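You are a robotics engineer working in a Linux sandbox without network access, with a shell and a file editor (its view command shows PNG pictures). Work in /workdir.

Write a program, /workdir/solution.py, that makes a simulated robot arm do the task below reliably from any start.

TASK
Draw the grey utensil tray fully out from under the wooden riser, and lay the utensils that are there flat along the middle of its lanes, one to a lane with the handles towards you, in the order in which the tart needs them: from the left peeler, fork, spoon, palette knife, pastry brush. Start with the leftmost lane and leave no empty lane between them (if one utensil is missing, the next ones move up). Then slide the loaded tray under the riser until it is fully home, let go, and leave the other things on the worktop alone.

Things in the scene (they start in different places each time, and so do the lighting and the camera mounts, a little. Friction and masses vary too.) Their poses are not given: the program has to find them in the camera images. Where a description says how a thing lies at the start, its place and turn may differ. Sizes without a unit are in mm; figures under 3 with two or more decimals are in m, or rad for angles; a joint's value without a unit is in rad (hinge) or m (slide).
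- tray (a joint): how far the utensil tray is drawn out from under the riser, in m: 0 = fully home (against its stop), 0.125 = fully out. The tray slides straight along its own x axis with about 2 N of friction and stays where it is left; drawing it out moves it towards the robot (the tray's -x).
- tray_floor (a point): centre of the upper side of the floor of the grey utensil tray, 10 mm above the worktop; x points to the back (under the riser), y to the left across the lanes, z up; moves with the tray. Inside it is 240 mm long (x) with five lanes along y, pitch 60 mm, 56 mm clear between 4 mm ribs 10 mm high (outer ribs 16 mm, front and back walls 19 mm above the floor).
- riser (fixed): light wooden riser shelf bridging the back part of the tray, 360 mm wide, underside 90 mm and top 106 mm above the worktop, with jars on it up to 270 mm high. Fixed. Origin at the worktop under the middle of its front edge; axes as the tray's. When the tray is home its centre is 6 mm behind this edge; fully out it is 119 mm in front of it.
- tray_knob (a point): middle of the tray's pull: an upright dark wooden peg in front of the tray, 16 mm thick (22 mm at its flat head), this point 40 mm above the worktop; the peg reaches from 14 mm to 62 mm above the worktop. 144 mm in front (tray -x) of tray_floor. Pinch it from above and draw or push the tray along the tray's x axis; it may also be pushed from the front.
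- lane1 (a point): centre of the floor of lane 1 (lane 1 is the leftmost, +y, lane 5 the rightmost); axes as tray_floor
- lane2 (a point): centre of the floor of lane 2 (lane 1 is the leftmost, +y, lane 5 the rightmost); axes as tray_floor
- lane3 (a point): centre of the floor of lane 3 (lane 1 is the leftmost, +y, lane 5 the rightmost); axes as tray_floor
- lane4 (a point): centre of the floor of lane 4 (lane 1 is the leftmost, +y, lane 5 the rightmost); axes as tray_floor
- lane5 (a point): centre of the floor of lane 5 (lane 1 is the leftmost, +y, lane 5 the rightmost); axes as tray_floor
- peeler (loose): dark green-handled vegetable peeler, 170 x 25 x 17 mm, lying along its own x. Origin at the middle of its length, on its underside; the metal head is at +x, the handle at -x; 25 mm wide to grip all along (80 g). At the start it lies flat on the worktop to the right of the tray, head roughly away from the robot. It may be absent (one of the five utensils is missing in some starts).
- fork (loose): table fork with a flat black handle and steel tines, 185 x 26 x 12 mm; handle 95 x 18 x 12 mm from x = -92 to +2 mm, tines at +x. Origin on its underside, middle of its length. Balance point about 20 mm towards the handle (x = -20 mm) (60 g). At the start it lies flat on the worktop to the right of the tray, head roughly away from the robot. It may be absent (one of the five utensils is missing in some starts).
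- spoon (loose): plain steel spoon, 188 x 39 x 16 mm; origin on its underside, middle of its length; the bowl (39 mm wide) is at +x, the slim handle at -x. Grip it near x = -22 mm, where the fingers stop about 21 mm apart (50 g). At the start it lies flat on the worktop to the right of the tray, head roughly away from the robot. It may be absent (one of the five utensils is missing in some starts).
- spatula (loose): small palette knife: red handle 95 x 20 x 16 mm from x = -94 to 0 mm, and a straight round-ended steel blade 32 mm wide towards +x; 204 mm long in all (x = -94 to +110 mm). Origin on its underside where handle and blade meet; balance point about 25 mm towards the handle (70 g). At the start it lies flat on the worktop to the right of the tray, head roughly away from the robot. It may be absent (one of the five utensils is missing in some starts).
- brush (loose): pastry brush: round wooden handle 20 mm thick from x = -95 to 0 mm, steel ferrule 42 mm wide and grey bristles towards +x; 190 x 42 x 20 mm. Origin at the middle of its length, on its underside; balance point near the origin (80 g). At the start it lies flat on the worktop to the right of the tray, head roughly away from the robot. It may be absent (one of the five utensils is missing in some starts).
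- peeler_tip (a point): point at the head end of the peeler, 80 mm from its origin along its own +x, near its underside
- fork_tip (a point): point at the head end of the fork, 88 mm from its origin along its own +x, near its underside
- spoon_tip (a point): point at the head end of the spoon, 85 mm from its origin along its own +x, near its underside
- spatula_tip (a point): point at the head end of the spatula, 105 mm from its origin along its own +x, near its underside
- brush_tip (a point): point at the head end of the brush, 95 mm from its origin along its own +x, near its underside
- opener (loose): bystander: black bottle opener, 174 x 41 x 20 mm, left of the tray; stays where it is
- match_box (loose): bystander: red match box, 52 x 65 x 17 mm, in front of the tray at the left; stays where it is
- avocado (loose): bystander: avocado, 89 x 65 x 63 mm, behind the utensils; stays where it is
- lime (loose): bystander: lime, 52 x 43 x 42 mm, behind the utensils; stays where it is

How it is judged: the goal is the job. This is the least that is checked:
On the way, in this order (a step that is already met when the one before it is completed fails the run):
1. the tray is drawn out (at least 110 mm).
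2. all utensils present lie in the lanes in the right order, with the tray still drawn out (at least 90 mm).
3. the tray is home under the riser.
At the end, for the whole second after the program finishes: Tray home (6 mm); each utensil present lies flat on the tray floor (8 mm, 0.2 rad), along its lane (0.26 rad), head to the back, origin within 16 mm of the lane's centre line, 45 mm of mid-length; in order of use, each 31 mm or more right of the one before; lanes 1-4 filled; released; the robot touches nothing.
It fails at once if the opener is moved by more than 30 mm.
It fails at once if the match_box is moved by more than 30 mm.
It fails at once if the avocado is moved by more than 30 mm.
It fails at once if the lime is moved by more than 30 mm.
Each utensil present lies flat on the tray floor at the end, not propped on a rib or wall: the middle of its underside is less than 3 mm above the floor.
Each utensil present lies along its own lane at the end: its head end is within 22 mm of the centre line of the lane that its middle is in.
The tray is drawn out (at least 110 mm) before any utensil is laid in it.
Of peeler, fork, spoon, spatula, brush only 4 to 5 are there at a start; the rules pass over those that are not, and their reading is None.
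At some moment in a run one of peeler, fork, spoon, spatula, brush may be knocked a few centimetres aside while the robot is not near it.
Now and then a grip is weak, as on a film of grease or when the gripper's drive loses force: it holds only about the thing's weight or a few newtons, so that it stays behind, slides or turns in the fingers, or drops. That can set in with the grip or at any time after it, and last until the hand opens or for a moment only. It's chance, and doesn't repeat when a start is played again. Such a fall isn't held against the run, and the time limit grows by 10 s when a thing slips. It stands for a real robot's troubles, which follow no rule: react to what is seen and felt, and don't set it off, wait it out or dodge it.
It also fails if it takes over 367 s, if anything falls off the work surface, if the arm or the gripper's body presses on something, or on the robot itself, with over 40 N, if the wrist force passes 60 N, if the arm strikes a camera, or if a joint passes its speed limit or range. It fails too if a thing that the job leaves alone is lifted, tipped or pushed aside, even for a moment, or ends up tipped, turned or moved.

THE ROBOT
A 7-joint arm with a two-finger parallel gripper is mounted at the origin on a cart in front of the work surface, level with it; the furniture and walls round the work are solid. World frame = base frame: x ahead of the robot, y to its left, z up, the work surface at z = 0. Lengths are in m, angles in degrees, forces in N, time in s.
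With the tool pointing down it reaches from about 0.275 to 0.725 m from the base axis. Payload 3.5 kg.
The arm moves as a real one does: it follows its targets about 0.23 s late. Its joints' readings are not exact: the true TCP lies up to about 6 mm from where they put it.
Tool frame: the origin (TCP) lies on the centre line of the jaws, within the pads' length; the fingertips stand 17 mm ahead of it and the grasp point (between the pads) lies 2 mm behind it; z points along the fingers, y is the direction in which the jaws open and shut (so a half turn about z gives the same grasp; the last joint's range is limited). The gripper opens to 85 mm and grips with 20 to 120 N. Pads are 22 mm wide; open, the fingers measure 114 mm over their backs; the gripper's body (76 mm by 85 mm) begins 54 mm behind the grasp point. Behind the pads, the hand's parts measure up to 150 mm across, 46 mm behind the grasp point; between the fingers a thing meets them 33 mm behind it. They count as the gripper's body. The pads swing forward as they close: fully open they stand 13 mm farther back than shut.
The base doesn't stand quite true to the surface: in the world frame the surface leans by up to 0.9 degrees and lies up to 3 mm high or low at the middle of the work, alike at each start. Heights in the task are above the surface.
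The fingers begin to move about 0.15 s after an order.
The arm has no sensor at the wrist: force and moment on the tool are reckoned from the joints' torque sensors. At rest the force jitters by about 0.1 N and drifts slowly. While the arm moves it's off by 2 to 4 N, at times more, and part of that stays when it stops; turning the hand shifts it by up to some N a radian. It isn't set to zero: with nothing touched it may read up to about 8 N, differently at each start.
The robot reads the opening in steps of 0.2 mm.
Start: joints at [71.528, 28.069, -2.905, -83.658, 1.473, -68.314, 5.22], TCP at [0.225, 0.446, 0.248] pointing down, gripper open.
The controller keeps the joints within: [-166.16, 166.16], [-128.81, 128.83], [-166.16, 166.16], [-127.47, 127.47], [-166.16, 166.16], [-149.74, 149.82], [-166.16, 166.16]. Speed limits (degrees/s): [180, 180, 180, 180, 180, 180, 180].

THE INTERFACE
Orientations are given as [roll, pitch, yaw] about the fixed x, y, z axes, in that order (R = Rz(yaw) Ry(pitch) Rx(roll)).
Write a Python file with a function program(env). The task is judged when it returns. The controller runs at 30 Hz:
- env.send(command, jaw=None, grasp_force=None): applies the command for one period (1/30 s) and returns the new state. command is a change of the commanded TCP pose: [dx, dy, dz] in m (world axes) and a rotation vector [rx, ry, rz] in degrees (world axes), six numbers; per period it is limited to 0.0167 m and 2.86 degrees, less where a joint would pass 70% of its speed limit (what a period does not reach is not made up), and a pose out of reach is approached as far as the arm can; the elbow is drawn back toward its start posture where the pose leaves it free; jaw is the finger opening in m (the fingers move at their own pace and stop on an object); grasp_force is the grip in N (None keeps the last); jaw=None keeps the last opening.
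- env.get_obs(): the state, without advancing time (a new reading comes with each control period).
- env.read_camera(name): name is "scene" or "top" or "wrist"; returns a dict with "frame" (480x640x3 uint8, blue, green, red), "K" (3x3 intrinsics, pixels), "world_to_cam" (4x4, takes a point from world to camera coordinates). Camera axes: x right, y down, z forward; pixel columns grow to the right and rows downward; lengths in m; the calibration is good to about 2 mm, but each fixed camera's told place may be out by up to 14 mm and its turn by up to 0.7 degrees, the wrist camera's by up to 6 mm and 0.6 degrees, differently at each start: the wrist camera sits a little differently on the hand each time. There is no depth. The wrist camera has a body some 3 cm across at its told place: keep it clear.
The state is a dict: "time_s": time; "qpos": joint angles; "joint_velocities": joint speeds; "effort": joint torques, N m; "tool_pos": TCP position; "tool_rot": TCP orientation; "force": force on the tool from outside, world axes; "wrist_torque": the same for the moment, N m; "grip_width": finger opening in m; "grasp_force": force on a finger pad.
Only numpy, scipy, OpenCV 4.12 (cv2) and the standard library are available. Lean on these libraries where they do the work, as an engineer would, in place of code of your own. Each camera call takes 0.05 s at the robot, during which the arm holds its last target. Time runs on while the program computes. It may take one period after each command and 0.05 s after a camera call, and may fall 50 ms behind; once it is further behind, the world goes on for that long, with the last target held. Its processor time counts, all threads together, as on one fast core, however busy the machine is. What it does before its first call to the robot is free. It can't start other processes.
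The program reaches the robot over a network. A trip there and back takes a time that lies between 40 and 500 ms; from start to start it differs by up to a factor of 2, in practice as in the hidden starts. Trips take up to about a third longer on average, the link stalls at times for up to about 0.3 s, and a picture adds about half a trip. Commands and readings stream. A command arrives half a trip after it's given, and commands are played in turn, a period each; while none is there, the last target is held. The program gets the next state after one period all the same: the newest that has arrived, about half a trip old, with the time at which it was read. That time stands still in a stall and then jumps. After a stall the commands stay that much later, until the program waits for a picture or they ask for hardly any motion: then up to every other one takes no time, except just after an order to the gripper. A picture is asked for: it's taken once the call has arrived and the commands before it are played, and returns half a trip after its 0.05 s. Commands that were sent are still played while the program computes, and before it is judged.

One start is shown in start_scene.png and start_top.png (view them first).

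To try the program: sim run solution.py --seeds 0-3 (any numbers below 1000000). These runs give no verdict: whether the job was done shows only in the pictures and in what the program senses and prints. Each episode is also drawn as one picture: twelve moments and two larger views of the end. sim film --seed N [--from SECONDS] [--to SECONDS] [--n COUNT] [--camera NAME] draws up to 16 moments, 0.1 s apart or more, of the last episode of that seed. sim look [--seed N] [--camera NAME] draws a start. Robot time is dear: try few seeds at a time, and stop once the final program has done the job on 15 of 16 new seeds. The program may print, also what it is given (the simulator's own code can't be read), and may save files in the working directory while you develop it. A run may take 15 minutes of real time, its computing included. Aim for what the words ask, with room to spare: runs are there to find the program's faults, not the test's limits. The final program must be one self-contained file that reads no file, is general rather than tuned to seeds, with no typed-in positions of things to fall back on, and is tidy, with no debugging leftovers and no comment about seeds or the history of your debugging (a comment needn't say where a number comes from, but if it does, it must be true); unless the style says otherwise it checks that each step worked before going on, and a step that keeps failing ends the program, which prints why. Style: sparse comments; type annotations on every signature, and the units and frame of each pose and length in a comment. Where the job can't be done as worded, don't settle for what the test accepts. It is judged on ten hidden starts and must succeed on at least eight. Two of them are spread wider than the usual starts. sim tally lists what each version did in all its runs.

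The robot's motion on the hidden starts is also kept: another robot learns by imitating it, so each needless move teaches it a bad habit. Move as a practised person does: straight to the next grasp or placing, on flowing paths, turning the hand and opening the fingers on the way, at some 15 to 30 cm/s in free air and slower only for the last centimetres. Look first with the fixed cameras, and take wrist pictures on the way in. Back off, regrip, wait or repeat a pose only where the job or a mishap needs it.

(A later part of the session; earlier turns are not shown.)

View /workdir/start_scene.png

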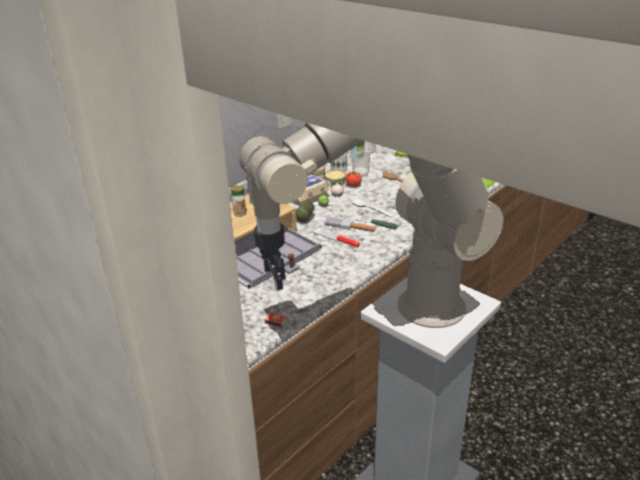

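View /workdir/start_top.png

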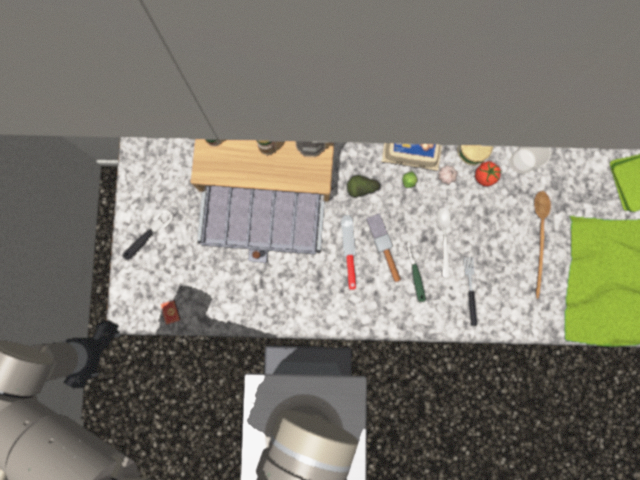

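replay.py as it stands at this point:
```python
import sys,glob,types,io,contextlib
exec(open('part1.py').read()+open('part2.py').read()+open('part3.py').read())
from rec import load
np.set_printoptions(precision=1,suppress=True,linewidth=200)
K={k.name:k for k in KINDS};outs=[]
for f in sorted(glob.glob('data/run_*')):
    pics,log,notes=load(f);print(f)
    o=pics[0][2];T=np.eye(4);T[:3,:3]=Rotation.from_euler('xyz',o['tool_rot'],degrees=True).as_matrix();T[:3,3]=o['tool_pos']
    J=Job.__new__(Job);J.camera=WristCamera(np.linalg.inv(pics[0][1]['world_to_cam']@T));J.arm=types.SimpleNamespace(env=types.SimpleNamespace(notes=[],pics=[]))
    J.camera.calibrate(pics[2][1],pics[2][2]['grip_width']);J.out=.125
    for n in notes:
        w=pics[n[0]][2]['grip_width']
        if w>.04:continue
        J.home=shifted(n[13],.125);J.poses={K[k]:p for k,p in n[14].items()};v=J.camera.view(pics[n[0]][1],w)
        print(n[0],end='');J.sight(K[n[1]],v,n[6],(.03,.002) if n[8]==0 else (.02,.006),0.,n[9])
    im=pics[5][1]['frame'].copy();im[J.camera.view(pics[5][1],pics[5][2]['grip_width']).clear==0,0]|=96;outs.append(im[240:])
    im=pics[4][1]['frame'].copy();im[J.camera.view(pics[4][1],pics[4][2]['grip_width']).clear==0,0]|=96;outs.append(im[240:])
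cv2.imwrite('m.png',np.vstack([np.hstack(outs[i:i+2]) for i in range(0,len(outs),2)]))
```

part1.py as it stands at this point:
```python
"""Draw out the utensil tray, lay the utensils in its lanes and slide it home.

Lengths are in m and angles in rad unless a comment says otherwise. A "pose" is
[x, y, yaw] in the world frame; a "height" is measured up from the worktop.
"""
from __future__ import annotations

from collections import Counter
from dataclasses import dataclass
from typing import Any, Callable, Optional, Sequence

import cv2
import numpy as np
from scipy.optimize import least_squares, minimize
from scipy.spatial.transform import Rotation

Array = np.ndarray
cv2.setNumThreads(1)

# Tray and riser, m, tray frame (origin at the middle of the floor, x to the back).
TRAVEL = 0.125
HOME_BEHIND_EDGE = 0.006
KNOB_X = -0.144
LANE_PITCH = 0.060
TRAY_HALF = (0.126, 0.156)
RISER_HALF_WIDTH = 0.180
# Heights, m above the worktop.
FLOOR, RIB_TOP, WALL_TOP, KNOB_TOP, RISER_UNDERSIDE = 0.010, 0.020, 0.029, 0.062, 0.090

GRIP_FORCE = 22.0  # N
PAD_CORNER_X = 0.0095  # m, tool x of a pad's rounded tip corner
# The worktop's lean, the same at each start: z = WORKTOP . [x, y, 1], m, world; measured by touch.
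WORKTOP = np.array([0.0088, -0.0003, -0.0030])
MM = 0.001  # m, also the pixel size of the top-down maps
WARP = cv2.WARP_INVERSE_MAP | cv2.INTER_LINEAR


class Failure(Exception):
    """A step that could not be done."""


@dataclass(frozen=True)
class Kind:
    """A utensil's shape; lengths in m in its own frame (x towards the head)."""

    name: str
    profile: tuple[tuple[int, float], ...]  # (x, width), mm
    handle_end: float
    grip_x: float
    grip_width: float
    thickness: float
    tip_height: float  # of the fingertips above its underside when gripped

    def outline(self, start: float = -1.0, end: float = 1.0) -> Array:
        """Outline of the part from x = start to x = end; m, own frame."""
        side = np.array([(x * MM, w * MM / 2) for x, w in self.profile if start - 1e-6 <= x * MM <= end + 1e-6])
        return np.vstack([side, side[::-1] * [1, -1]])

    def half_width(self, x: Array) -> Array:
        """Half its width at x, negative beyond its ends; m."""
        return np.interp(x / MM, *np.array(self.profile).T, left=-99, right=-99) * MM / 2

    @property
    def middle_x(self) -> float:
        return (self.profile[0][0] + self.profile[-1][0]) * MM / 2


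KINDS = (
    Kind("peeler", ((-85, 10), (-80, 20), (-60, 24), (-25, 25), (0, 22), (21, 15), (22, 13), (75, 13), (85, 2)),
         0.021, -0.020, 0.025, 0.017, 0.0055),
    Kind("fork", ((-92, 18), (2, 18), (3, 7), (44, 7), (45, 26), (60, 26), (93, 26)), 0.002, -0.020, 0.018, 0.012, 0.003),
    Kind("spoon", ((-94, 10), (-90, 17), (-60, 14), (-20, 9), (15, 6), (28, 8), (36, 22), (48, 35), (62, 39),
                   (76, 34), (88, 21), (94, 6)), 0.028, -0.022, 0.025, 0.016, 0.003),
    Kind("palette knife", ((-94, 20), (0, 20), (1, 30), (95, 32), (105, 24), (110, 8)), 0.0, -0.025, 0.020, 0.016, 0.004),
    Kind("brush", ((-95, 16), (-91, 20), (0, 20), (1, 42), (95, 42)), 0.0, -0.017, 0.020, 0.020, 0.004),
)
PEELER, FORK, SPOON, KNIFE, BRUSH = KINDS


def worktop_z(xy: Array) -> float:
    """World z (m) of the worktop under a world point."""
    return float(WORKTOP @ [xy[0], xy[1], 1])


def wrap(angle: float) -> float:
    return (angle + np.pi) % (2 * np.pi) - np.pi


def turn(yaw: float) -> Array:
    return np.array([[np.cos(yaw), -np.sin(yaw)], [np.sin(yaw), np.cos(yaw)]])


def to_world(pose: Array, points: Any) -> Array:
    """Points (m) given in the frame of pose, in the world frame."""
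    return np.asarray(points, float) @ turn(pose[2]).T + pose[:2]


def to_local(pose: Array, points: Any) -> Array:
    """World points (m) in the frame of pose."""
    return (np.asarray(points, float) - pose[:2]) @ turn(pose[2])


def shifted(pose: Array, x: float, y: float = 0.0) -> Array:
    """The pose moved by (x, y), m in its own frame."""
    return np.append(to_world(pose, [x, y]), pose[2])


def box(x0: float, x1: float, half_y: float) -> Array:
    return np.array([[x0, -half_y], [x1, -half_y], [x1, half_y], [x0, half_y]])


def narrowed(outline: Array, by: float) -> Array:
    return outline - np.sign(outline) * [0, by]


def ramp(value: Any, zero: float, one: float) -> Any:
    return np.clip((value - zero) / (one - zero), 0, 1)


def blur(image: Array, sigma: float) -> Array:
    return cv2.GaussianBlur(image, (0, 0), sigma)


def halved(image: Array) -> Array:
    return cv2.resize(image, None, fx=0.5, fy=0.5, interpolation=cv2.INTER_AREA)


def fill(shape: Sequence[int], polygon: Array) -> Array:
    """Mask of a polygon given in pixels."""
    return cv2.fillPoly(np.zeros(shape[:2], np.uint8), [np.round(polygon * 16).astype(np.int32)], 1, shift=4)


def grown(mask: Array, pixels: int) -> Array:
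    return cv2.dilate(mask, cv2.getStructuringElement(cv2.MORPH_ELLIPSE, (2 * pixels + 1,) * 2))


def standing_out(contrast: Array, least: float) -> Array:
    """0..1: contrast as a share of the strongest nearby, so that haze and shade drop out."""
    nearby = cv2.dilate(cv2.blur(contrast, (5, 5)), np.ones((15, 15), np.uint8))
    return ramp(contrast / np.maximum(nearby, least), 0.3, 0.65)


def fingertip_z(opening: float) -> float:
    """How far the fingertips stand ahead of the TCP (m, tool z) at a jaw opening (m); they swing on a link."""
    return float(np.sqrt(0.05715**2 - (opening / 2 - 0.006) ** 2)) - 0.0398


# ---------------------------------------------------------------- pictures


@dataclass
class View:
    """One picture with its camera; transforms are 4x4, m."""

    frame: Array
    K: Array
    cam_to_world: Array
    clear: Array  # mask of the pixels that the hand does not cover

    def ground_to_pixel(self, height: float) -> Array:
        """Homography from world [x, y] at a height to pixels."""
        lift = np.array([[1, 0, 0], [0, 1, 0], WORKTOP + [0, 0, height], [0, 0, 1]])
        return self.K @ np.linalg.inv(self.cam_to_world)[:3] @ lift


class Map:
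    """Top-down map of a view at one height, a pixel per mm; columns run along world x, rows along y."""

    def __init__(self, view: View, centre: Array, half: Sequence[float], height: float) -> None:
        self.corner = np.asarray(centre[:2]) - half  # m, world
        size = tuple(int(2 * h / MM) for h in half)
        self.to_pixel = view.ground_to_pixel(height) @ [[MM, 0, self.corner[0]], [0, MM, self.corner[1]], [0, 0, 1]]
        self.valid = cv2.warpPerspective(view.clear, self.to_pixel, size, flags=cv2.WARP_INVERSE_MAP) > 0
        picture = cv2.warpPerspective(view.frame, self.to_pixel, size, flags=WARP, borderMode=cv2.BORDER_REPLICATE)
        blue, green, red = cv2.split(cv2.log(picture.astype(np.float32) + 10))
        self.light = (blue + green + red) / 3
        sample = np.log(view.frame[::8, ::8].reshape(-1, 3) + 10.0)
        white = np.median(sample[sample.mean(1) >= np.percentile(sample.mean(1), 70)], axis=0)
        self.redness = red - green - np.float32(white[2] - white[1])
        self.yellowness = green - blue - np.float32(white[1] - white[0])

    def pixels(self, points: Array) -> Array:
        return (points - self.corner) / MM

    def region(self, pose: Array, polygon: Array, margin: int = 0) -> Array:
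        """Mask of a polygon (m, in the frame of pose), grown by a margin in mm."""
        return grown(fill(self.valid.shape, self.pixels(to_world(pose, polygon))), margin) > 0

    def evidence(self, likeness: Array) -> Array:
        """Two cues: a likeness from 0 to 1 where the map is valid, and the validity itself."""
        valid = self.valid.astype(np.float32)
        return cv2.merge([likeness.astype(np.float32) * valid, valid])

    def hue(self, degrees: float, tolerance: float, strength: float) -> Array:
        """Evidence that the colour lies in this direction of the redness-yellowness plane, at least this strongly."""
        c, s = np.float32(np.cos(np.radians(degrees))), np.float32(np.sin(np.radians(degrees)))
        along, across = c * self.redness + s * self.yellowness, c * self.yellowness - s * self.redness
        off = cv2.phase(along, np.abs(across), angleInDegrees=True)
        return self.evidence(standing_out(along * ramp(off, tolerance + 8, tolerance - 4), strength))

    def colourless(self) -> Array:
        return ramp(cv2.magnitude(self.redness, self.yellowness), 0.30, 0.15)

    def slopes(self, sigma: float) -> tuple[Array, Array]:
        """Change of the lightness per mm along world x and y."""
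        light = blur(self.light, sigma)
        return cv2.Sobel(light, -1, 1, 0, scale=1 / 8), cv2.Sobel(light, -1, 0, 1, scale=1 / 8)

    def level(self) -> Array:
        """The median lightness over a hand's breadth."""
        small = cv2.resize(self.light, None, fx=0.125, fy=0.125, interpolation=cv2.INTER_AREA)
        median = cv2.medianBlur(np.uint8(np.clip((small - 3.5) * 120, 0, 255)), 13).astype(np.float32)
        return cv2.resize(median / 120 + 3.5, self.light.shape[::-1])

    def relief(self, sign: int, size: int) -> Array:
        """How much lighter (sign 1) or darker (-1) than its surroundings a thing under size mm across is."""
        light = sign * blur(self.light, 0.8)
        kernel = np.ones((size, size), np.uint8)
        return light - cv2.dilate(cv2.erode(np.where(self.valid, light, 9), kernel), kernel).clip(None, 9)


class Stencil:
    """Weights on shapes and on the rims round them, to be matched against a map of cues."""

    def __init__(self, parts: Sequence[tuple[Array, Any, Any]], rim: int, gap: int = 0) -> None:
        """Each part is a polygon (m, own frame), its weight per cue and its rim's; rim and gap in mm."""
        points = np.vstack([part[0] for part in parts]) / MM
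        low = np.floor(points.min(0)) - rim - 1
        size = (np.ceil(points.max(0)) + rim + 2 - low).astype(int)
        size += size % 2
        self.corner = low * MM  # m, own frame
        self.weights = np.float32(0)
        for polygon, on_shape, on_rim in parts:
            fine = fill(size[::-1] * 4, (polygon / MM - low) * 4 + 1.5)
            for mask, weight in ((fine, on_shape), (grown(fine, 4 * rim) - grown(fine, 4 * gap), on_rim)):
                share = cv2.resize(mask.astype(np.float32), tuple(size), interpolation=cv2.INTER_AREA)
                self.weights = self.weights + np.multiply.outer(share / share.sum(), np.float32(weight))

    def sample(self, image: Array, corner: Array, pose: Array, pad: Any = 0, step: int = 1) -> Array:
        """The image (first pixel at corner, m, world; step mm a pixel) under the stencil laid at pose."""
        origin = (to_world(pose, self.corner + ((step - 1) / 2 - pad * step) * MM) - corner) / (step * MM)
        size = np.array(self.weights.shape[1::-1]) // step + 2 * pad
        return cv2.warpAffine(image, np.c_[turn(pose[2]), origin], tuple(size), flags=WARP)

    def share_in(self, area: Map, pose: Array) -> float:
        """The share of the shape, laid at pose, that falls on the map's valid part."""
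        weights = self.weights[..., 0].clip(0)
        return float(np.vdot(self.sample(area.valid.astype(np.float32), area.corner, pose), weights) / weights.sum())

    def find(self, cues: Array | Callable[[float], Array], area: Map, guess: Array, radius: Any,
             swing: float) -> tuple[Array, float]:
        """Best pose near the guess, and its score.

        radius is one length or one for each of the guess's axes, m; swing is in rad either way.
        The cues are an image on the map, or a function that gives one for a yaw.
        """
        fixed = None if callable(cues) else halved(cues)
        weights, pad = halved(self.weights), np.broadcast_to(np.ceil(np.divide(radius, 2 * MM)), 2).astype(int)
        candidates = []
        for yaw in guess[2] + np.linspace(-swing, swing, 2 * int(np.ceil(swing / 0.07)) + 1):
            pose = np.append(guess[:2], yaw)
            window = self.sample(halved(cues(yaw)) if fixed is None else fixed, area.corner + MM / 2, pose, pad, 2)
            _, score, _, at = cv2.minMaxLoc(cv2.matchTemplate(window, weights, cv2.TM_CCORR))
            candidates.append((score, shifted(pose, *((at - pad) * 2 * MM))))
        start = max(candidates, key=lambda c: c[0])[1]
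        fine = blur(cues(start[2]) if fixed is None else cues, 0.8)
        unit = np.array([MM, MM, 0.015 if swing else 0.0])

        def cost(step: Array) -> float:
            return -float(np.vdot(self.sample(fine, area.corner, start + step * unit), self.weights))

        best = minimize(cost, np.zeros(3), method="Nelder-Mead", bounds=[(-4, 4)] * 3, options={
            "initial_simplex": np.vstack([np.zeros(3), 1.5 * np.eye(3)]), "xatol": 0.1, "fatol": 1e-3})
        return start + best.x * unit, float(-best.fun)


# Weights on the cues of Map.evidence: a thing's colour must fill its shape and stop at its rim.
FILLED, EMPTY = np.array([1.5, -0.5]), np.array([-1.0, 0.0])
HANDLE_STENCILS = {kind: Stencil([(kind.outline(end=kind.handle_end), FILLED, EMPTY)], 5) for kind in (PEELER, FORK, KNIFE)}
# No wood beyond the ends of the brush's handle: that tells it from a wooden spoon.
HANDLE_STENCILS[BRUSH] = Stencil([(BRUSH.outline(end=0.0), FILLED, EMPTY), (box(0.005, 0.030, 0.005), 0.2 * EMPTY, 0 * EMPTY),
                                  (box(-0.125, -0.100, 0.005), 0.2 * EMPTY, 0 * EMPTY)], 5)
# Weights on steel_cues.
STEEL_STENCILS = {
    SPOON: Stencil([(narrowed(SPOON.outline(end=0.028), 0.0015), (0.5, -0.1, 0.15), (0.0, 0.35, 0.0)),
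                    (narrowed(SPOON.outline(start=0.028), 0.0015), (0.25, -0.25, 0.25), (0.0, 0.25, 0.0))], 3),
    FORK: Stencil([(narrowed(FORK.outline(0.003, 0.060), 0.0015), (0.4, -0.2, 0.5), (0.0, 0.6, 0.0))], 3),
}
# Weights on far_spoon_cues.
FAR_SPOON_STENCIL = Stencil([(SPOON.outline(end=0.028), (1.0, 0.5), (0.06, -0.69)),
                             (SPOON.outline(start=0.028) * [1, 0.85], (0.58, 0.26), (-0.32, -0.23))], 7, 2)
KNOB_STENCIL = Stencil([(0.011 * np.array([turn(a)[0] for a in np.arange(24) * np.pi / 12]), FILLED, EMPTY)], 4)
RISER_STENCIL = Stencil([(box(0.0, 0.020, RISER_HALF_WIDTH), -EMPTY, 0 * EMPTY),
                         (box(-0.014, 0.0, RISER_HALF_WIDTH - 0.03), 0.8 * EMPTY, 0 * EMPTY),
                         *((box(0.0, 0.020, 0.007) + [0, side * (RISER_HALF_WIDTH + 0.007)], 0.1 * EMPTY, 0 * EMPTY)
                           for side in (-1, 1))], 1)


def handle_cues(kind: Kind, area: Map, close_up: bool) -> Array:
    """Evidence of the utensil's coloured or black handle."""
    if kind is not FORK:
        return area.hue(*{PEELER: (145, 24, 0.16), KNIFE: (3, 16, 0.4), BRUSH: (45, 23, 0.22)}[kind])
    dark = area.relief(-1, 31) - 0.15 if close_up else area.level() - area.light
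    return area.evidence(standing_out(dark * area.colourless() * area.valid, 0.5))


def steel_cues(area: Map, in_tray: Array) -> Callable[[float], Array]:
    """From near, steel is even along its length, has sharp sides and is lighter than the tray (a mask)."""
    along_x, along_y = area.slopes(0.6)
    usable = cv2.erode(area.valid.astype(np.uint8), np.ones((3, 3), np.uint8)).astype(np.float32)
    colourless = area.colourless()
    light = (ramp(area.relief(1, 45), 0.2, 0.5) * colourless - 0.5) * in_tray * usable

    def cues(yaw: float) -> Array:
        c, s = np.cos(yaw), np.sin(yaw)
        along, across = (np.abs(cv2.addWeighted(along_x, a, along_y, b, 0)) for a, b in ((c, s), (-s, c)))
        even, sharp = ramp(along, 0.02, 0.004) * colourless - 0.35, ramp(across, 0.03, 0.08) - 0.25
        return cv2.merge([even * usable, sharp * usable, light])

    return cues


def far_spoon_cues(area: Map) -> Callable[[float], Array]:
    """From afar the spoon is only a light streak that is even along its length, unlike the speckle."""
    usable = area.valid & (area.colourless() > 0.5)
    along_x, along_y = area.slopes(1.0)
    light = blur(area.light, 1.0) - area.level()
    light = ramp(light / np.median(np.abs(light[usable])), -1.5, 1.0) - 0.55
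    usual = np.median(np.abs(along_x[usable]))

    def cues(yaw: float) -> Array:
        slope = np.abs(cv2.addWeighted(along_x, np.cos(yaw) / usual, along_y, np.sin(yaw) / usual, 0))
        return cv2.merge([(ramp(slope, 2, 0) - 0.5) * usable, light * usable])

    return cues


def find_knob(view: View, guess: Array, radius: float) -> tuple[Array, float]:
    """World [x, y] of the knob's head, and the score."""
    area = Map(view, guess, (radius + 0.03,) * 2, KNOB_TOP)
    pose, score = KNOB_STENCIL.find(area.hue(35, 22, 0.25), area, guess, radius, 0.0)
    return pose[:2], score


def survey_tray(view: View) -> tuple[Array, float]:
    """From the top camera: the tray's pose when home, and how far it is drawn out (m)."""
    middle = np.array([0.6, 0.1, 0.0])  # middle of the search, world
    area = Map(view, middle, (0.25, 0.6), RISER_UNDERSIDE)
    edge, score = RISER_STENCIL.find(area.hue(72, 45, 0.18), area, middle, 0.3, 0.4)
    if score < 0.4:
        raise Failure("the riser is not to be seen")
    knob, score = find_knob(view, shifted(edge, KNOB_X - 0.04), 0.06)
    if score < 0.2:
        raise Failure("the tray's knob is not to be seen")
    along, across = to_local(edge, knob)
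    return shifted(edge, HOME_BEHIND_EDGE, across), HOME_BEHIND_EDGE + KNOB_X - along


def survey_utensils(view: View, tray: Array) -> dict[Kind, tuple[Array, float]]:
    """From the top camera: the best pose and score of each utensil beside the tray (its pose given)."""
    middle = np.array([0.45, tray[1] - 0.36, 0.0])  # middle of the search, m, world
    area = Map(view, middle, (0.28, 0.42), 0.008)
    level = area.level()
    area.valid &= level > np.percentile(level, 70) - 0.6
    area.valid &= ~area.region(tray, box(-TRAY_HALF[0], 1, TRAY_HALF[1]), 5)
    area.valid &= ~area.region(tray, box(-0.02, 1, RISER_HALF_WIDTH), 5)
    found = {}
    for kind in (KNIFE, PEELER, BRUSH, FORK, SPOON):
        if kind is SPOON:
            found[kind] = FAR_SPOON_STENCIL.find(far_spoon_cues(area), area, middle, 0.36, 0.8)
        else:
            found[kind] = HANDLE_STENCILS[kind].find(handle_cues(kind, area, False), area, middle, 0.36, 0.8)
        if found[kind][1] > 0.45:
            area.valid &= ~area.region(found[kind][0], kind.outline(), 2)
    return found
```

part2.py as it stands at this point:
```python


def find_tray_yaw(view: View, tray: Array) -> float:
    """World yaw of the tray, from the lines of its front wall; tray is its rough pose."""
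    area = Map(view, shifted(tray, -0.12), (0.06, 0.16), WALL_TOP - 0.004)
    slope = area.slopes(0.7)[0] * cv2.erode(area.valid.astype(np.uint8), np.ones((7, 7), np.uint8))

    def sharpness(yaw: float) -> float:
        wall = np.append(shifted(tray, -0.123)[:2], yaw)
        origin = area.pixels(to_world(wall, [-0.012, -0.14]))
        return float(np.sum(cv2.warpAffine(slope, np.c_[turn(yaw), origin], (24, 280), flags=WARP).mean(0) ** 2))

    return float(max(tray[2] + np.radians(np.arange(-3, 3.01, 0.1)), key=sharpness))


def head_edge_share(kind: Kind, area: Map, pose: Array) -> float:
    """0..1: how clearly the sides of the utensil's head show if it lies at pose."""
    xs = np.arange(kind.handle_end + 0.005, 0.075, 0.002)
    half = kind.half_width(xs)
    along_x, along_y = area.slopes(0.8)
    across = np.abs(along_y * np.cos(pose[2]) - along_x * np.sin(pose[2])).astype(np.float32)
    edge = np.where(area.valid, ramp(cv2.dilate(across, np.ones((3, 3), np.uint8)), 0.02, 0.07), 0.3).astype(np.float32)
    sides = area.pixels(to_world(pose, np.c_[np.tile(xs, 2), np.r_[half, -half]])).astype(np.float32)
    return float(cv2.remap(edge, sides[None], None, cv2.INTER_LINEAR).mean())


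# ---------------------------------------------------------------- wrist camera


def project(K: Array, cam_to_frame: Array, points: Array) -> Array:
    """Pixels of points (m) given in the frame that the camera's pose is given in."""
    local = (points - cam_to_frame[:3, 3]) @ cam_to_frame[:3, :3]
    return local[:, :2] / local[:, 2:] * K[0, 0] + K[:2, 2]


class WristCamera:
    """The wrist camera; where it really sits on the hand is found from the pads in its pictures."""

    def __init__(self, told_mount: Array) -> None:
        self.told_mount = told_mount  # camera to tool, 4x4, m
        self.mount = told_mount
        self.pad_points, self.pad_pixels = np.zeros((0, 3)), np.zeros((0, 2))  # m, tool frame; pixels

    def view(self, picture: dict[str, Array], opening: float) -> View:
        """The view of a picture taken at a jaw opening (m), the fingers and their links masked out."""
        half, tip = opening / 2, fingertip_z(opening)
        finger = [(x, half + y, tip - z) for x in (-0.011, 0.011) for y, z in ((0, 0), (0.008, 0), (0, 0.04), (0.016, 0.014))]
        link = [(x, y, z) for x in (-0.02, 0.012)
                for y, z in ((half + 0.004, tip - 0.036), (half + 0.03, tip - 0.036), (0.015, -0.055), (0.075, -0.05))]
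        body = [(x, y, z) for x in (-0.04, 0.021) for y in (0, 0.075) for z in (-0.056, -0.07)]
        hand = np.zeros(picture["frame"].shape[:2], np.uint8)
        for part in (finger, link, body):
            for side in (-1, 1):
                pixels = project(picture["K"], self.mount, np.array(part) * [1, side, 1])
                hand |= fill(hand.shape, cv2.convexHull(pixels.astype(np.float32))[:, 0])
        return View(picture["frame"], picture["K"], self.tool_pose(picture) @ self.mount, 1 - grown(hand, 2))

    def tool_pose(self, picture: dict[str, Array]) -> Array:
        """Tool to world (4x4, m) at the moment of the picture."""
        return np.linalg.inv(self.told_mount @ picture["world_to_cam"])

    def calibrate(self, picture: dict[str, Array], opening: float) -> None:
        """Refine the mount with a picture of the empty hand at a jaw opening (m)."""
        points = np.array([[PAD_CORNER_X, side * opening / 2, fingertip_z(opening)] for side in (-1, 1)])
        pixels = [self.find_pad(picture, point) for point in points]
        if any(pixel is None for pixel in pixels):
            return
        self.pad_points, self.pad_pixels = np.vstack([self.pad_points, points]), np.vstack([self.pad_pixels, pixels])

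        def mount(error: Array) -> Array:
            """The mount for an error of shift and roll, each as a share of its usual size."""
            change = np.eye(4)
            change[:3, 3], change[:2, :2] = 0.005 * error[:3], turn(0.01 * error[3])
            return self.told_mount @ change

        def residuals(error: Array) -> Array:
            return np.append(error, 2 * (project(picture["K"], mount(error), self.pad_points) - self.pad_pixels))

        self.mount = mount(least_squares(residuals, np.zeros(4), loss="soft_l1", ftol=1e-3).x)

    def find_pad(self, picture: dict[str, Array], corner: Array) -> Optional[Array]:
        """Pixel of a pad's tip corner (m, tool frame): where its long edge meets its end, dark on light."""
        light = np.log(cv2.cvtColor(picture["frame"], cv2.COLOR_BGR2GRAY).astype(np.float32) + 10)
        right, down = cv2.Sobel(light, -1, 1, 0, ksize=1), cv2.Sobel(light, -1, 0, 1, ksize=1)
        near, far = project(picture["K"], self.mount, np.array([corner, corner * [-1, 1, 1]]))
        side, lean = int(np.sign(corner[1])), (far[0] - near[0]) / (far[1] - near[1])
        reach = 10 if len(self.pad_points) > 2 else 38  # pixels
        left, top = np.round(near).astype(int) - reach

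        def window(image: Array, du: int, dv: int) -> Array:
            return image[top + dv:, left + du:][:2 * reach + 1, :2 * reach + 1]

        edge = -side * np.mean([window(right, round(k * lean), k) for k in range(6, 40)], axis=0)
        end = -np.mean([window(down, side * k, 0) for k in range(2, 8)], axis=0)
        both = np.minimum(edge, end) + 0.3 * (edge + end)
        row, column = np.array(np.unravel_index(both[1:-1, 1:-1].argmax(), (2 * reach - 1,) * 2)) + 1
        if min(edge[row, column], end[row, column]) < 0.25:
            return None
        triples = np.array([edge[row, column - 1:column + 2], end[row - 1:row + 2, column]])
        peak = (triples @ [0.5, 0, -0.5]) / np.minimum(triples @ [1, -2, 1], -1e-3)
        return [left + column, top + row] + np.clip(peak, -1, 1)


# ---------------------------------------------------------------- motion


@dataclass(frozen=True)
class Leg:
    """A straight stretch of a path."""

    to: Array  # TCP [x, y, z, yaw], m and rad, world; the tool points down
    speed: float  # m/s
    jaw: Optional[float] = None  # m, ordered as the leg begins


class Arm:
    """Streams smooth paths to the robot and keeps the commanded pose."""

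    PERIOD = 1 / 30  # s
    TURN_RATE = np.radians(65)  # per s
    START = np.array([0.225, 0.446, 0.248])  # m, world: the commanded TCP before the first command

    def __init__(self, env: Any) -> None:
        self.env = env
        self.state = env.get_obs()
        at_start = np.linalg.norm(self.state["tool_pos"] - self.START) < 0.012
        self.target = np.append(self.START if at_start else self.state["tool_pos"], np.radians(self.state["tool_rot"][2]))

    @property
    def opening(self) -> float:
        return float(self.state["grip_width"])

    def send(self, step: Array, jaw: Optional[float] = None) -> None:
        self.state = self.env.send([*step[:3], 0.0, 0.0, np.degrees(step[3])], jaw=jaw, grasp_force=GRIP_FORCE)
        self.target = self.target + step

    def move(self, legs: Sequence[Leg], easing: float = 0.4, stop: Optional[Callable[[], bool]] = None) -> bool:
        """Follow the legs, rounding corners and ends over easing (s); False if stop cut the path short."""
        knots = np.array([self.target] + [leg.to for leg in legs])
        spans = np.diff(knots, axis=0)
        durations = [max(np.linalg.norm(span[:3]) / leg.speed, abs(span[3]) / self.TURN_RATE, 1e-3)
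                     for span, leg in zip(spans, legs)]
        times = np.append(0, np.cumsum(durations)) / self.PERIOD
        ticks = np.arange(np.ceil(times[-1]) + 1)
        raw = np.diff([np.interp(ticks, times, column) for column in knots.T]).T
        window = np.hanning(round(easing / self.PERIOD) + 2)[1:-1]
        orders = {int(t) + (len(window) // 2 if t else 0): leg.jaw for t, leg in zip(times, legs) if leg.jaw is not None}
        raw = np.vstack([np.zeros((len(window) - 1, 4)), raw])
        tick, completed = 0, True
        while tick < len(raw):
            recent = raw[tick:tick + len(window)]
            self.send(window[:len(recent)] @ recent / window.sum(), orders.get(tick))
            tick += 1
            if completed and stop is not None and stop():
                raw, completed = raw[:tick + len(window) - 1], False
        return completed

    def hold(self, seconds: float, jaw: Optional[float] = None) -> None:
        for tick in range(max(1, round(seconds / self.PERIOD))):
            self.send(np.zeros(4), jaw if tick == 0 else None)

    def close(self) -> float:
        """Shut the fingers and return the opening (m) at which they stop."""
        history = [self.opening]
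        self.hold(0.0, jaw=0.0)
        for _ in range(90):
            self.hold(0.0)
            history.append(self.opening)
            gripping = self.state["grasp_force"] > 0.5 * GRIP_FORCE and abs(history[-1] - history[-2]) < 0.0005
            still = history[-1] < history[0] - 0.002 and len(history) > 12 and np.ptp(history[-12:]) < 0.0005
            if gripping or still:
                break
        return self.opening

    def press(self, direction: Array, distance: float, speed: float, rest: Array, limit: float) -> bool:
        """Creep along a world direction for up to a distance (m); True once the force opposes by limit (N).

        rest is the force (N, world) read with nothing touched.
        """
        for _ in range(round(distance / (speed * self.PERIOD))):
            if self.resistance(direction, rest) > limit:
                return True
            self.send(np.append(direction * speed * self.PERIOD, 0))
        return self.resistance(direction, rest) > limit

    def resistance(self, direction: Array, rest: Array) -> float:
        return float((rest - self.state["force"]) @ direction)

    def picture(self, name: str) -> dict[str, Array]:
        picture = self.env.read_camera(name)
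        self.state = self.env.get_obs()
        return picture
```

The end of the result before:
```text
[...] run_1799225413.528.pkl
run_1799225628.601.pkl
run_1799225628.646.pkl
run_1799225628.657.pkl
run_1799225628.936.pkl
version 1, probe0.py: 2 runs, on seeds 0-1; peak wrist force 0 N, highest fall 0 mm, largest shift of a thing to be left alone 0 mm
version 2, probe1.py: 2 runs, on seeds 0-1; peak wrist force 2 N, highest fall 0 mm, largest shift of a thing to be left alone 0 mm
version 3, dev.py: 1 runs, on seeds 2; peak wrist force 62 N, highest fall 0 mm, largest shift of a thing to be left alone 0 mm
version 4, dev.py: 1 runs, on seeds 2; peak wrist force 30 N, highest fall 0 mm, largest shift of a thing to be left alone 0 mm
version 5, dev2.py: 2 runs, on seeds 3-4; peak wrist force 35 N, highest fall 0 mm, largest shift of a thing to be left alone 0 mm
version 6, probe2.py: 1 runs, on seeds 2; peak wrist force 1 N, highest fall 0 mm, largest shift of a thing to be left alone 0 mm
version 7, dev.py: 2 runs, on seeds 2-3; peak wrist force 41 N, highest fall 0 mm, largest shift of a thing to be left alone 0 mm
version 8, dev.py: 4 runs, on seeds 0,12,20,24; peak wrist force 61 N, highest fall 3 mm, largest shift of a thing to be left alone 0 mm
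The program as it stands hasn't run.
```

```bash
cd /workdir && export OPENBLAS_NUM_THREADS=1 && cat > t_knob.py <<'E'
import glob,pickle,time
from part1 import *
from multiprocessing import Pool
np.set_printoptions(precision=2,suppress=True,linewidth=200)
c=pickle.load(open(sorted(glob.glob('data/p1_*'))[1],'rb'))[0][0][1]
def run(s):
    view=View(cv2.imread(f'tops/{s}.png'),c['K'],np.linalg.inv(c['world_to_cam']),np.ones((480,640),np.uint8))
    middle = np.array([0.6, 0.1, 0.0])
    area = Map(view, middle, (0.25, 0.6), RISER_UNDERSIDE)
    edge, score = RISER_STENCIL.find(area.hue(72, 45, 0.18), area, middle, 0.3, 0.4)
    knob, ks = find_knob(view, shifted(edge, KNOB_X - 0.04), 0.06)
    a,b=to_local(edge,knob)
    ar=Map(view,knob,(.04,.04),KNOB_TOP);im=cv2.warpPerspective(view.frame,ar.to_pixel,(80,80),flags=WARP);e=ar.hue(35,22,.25)[...,0]
    return [score,ks,(HOME_BEHIND_EDGE + KNOB_X - a)*1e3,b*1e3],np.vstack([im,cv2.cvtColor(np.uint8(e*255),cv2.COLOR_GRAY2BGR)])
O=Pool(4).map(run,range(100));R=np.array([o[0] for o in O])
for i in range(4):o=np.argsort(R[:,i]);print(R[o,i][:12],o[:12],R[o,i][-5:])
o=np.argsort(R[:,1]);cv2.imwrite('m.png',np.vstack([np.hstack([O[i][1] for i in o[k:k+12]]) for k in (0,12,50)]))
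E
python3 t_knob.py
```

View /workdir/m.png

```text
[0.89 0.89 0.89 0.89 0.89 0.89 0.9  0.9  0.9  0.9  0.9  0.9 ] [20 17 47 28 74  1 62 91 80  0 79 68] [0.93 0.93 0.93 0.94 0.94]
[0.1  0.19 0.22 0.25 0.27 0.27 0.28 0.29 0.29 0.29 0.33 0.34] [90 10 70 71 34 96 58  6 60  8 48  2] [0.55 0.56 0.59 0.61 0.61]
[-0.99 -0.01 -0.01  0.12  0.6   1.06  1.95  2.06  2.26  2.38  2.6   3.34] [25  5 92 98  3 54 42 13 28 86 35 76] [27.96 28.27 28.64 29.14 29.76]
[-2.46 -2.36 -2.24 -2.16 -2.15 -2.09 -2.08 -2.05 -2.02 -2.   -1.99 -1.95] [88  3 58 56 77 27 70 50 72 66 30 32] [1.14 1.17 1.24 1.44 1.73]
```

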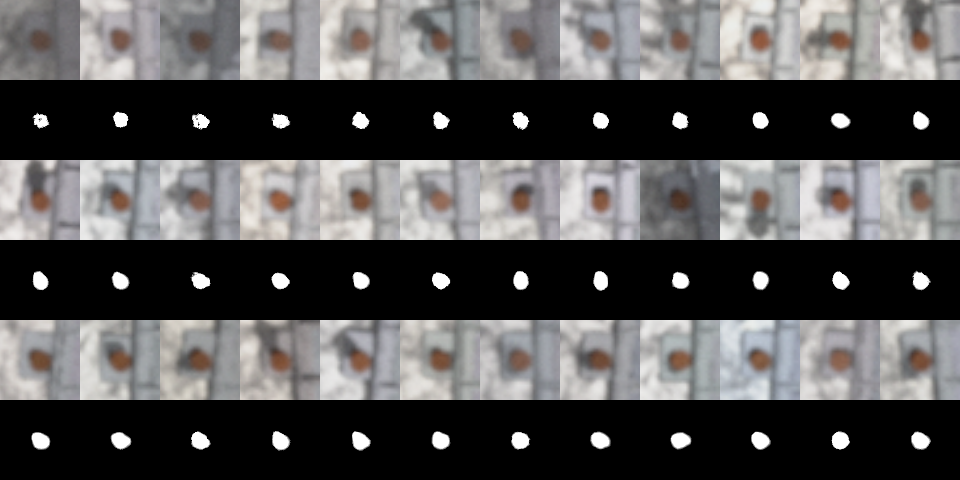

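```bash
cd /workdir && export OPENBLAS_NUM_THREADS=1 && python3 - <<'E'
s=open('part1.py').read()
s=s.replace("np.arange(24) * np.pi / 12]), FILLED, EMPTY)], 4)","np.arange(24) * np.pi / 12]), -EMPTY, EMPTY)], 4)")
open('part1.py','w').write(s)
s=open('part2.py').read()
s=s.replace("for x in (-0.04, 0.021) for y in (0, 0.075)","for x in (-0.04, 0.013) for y in (0, 0.075)")
open('part2.py','w').write(s)
E
python3 t_top3.py; python3 replay.py | tail -70
```

View /workdir/m.png

```text
peeler [0.   0.   0.   0.   0.   0.   0.   0.   0.   0.   0.49 0.49 0.5  0.51 0.51 0.51 0.51 0.52 0.52 0.52] [42 39 34 57 33 86 75 68 80 99 96 82 66 70 78 18  8 73 61  3]
fork [0.04 0.14 0.15 0.25 0.26 0.28 0.41 0.48 0.53 0.58 0.59 0.6  0.61 0.63 0.63 0.63 0.64 0.64 0.64 0.64] [29  7 37  1 44 60 40 39 20 23 94 62 99 76 52 50 30 56 32 82]
spoon [0.39 0.44 0.44 0.45 0.47 0.47 0.48 0.52 0.64 0.65 0.67 0.68 0.69 0.7  0.7  0.71 0.72 0.72 0.72 0.74] [45 56 91 10 18 51 48 15 25 68  0 80 62 87 79 70 30 98 35  2]
palette knife [0.08 0.12 0.19 0.2  0.21 0.21 0.21 0.22 0.24 0.24 0.25 0.25 0.25 0.25 0.59 0.63 0.63 0.64 0.64 0.65] [13 21 79 88 36 69 30 35 72  6 19 27 87 95 18 76 66 82 73 12]
brush [0.09 0.09 0.13 0.15 0.22 0.23 0.24 0.26 0.26 0.26 0.47 0.48 0.48 0.48 0.49 0.49 0.49 0.49 0.49 0.49] [20 97 23 43 38 55 22 77 84 90 99 41 92 12 98 81 82 46 51 36]
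[-0.99 -0.12 -0.01 29.14 29.76] [0.41 0.46 0.48 0.49 0.52] 7.431455091040001 1
data/run_1799225413.501.pkl
5    sight peeler d=[ 1.4 -0.5] dyaw=0.0 score 0.81 share 0.78 True
6    sight peeler d=[ 1.6 -0.3] dyaw=0.0 score 0.81 share 0.84 True
8    sight fork d=[0.5 0.1] dyaw=0.0 score 0.64 share 1.00 True
9    sight fork d=[ 0.9 -0.1] dyaw=0.0 score 0.67 share 1.00 True
12    sight spoon d=[-0.8  0.1] dyaw=0.0 score 0.82 share 0.68 True
13    sight spoon d=[-0.6 -0.2] dyaw=0.0 score 0.83 share 0.69 True
15    sight palette knife d=[ 1.2 -0.7] dyaw=0.0 score 0.79 share 0.64 True
16    sight palette knife d=[ 1.2 -0.3] dyaw=0.0 score 0.81 share 0.75 True
18    sight brush d=[-2.4 -0.8] dyaw=0.0 score 0.77 share 0.48 True
19    sight brush d=[-2.5 -0.1] dyaw=0.0 score 0.75 share 0.60 True
data/run_1799225413.528.pkl
5    sight peeler d=[ 1.9 -0.6] dyaw=0.0 score 0.80 share 0.76 True
6    sight peeler d=[ 2.  -0.2] dyaw=0.0 score 0.80 share 0.82 True
8    sight fork d=[6.9 0. ] dyaw=0.0 score 0.15 share 1.00 False
9    sight fork d=[ 4.  -0.3] dyaw=0.0 score 0.14 share 1.00 False
11    sight spoon d=[ 0.2 -0.4] dyaw=0.0 score 0.69 share 0.63 True
12    sight spoon d=[ 1.  -0.3] dyaw=0.0 score 0.62 share 0.64 True
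15    sight palette knife d=[ 2.  -0.6] dyaw=0.0 score 0.78 share 0.63 True
16    sight palette knife d=[ 1.3 -0.5] dyaw=0.0 score 0.79 share 0.73 True
19    sight brush d=[-2.9 -0.7] dyaw=0.0 score 0.75 share 0.45 True
20    sight brush d=[-2.9 -0.1] dyaw=0.0 score 0.75 share 0.57 True
data/run_1799225628.601.pkl
3    sight peeler d=[ 1.  -0.8] dyaw=0.0 score 0.81 share 0.76 True
4    sight peeler d=[1.  0.3] dyaw=0.0 score 0.80 share 0.81 True
6    sight palette knife d=[ 1.  -0.8] dyaw=0.0 score 0.79 share 0.63 True
7    sight palette knife d=[1.  0.2] dyaw=0.0 score 0.78 share 0.71 True
11    sight peeler d=[ 1.6 -0.4] dyaw=0.0 score 0.81 share 0.76 True
12    sight peeler d=[ 2.1 -0. ] dyaw=0.0 score 0.81 share 0.82 True
14    sight fork d=[0.  0.1] dyaw=0.0 score 0.71 share 1.00 True
15    sight fork d=[10.6  0.1] dyaw=0.0 score 0.69 share 1.00 True
17    sight spoon d=[-1.1 -0.5] dyaw=0.0 score 0.84 share 0.61 True
18    sight spoon d=[-0.2 -0.5] dyaw=0.0 score 0.82 share 0.62 True
20    sight palette knife d=[ 2.  -0.6] dyaw=0.0 score 0.78 share 0.64 True
21    sight palette knife d=[ 2.  -0.3] dyaw=0.0 score 0.79 share 0.72 True
23    sight brush d=[-2.8 -0.7] dyaw=0.0 score 0.76 share 0.44 True
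24    sight brush d=[-2.7 -0. ] dyaw=0.0 score 0.72 share 0.56 True
data/run_1799225628.646.pkl
6    sight peeler d=[ 1.5 -0.5] dyaw=0.0 score 0.78 share 0.78 True
7    sight peeler d=[ 2.  -0.1] dyaw=0.0 score 0.78 share 0.85 True
9    sight fork d=[ 1.4 -0. ] dyaw=0.0 score 0.64 share 1.00 True
10    sight fork d=[10.9 -0.1] dyaw=0.0 score 0.63 share 1.00 True
12    sight spoon d=[-0.3 -0.4] dyaw=0.0 score 0.83 share 0.67 True
13    sight spoon d=[-0.3 -0.3] dyaw=0.0 score 0.85 share 0.68 True
15    sight palette knife d=[ 1.4 -0.8] dyaw=0.0 score 0.74 share 0.64 True
16    sight palette knife d=[ 1.4 -0.3] dyaw=0.0 score 0.74 share 0.76 True
18    sight brush d=[-2.7 -0.8] dyaw=0.0 score 0.70 share 0.46 True
19    sight brush d=[-2.8 -0.1] dyaw=0.0 score 0.70 share 0.60 True
data/run_1799225628.657.pkl
5    sight peeler d=[ 2.  -0.9] dyaw=0.0 score 0.80 share 0.77 True
6    sight peeler d=[3.  0.1] dyaw=0.0 score 0.80 share 0.83 True
8    sight fork d=[ 2.  -0.9] dyaw=0.0 score 0.70 share 1.00 True
9    sight fork d=[-24.   -2.8] dyaw=0.0 score 0.96 share 0.09 False
11    sight spoon d=[-1.  -0.8] dyaw=0.0 score 0.80 share 0.63 True
12    sight spoon d=[-1.  -0.7] dyaw=0.0 score 0.85 share 0.64 True
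14    sight palette knife d=[ 2. -1.] dyaw=0.0 score 0.79 share 0.64 True
15    sight palette knife d=[ 2.1 -0.7] dyaw=0.0 score 0.78 share 0.73 True
data/run_1799225628.936.pkl
5    sight peeler d=[-0.   0.1] dyaw=0.0 score 0.86 share 0.70 True
6    sight peeler d=[-20.    0.2] dyaw=0.0 score 0.85 share 0.74 True
8    sight fork d=[-0.   0.2] dyaw=0.0 score 0.77 share 1.00 True
9    sight fork d=[1.  0.2] dyaw=0.0 score 0.70 share 1.00 True
11    sight spoon d=[2.1 0. ] dyaw=0.0 score 0.84 share 0.55 True
12    sight spoon d=[3.  0.2] dyaw=0.0 score 0.71 share 0.55 True
14    sight palette knife d=[ 1.  -0.8] dyaw=0.0 score 0.86 share 0.60 True
15    sight palette knife d=[-17.9   0.2] dyaw=0.0 score 0.86 share 0.72 True
17    sight brush d=[-3.  -0.3] dyaw=0.0 score 0.90 share 0.40 True
18    sight brush d=[-3.   0.2] dyaw=0.0 score 0.80 share 0.49 True
```

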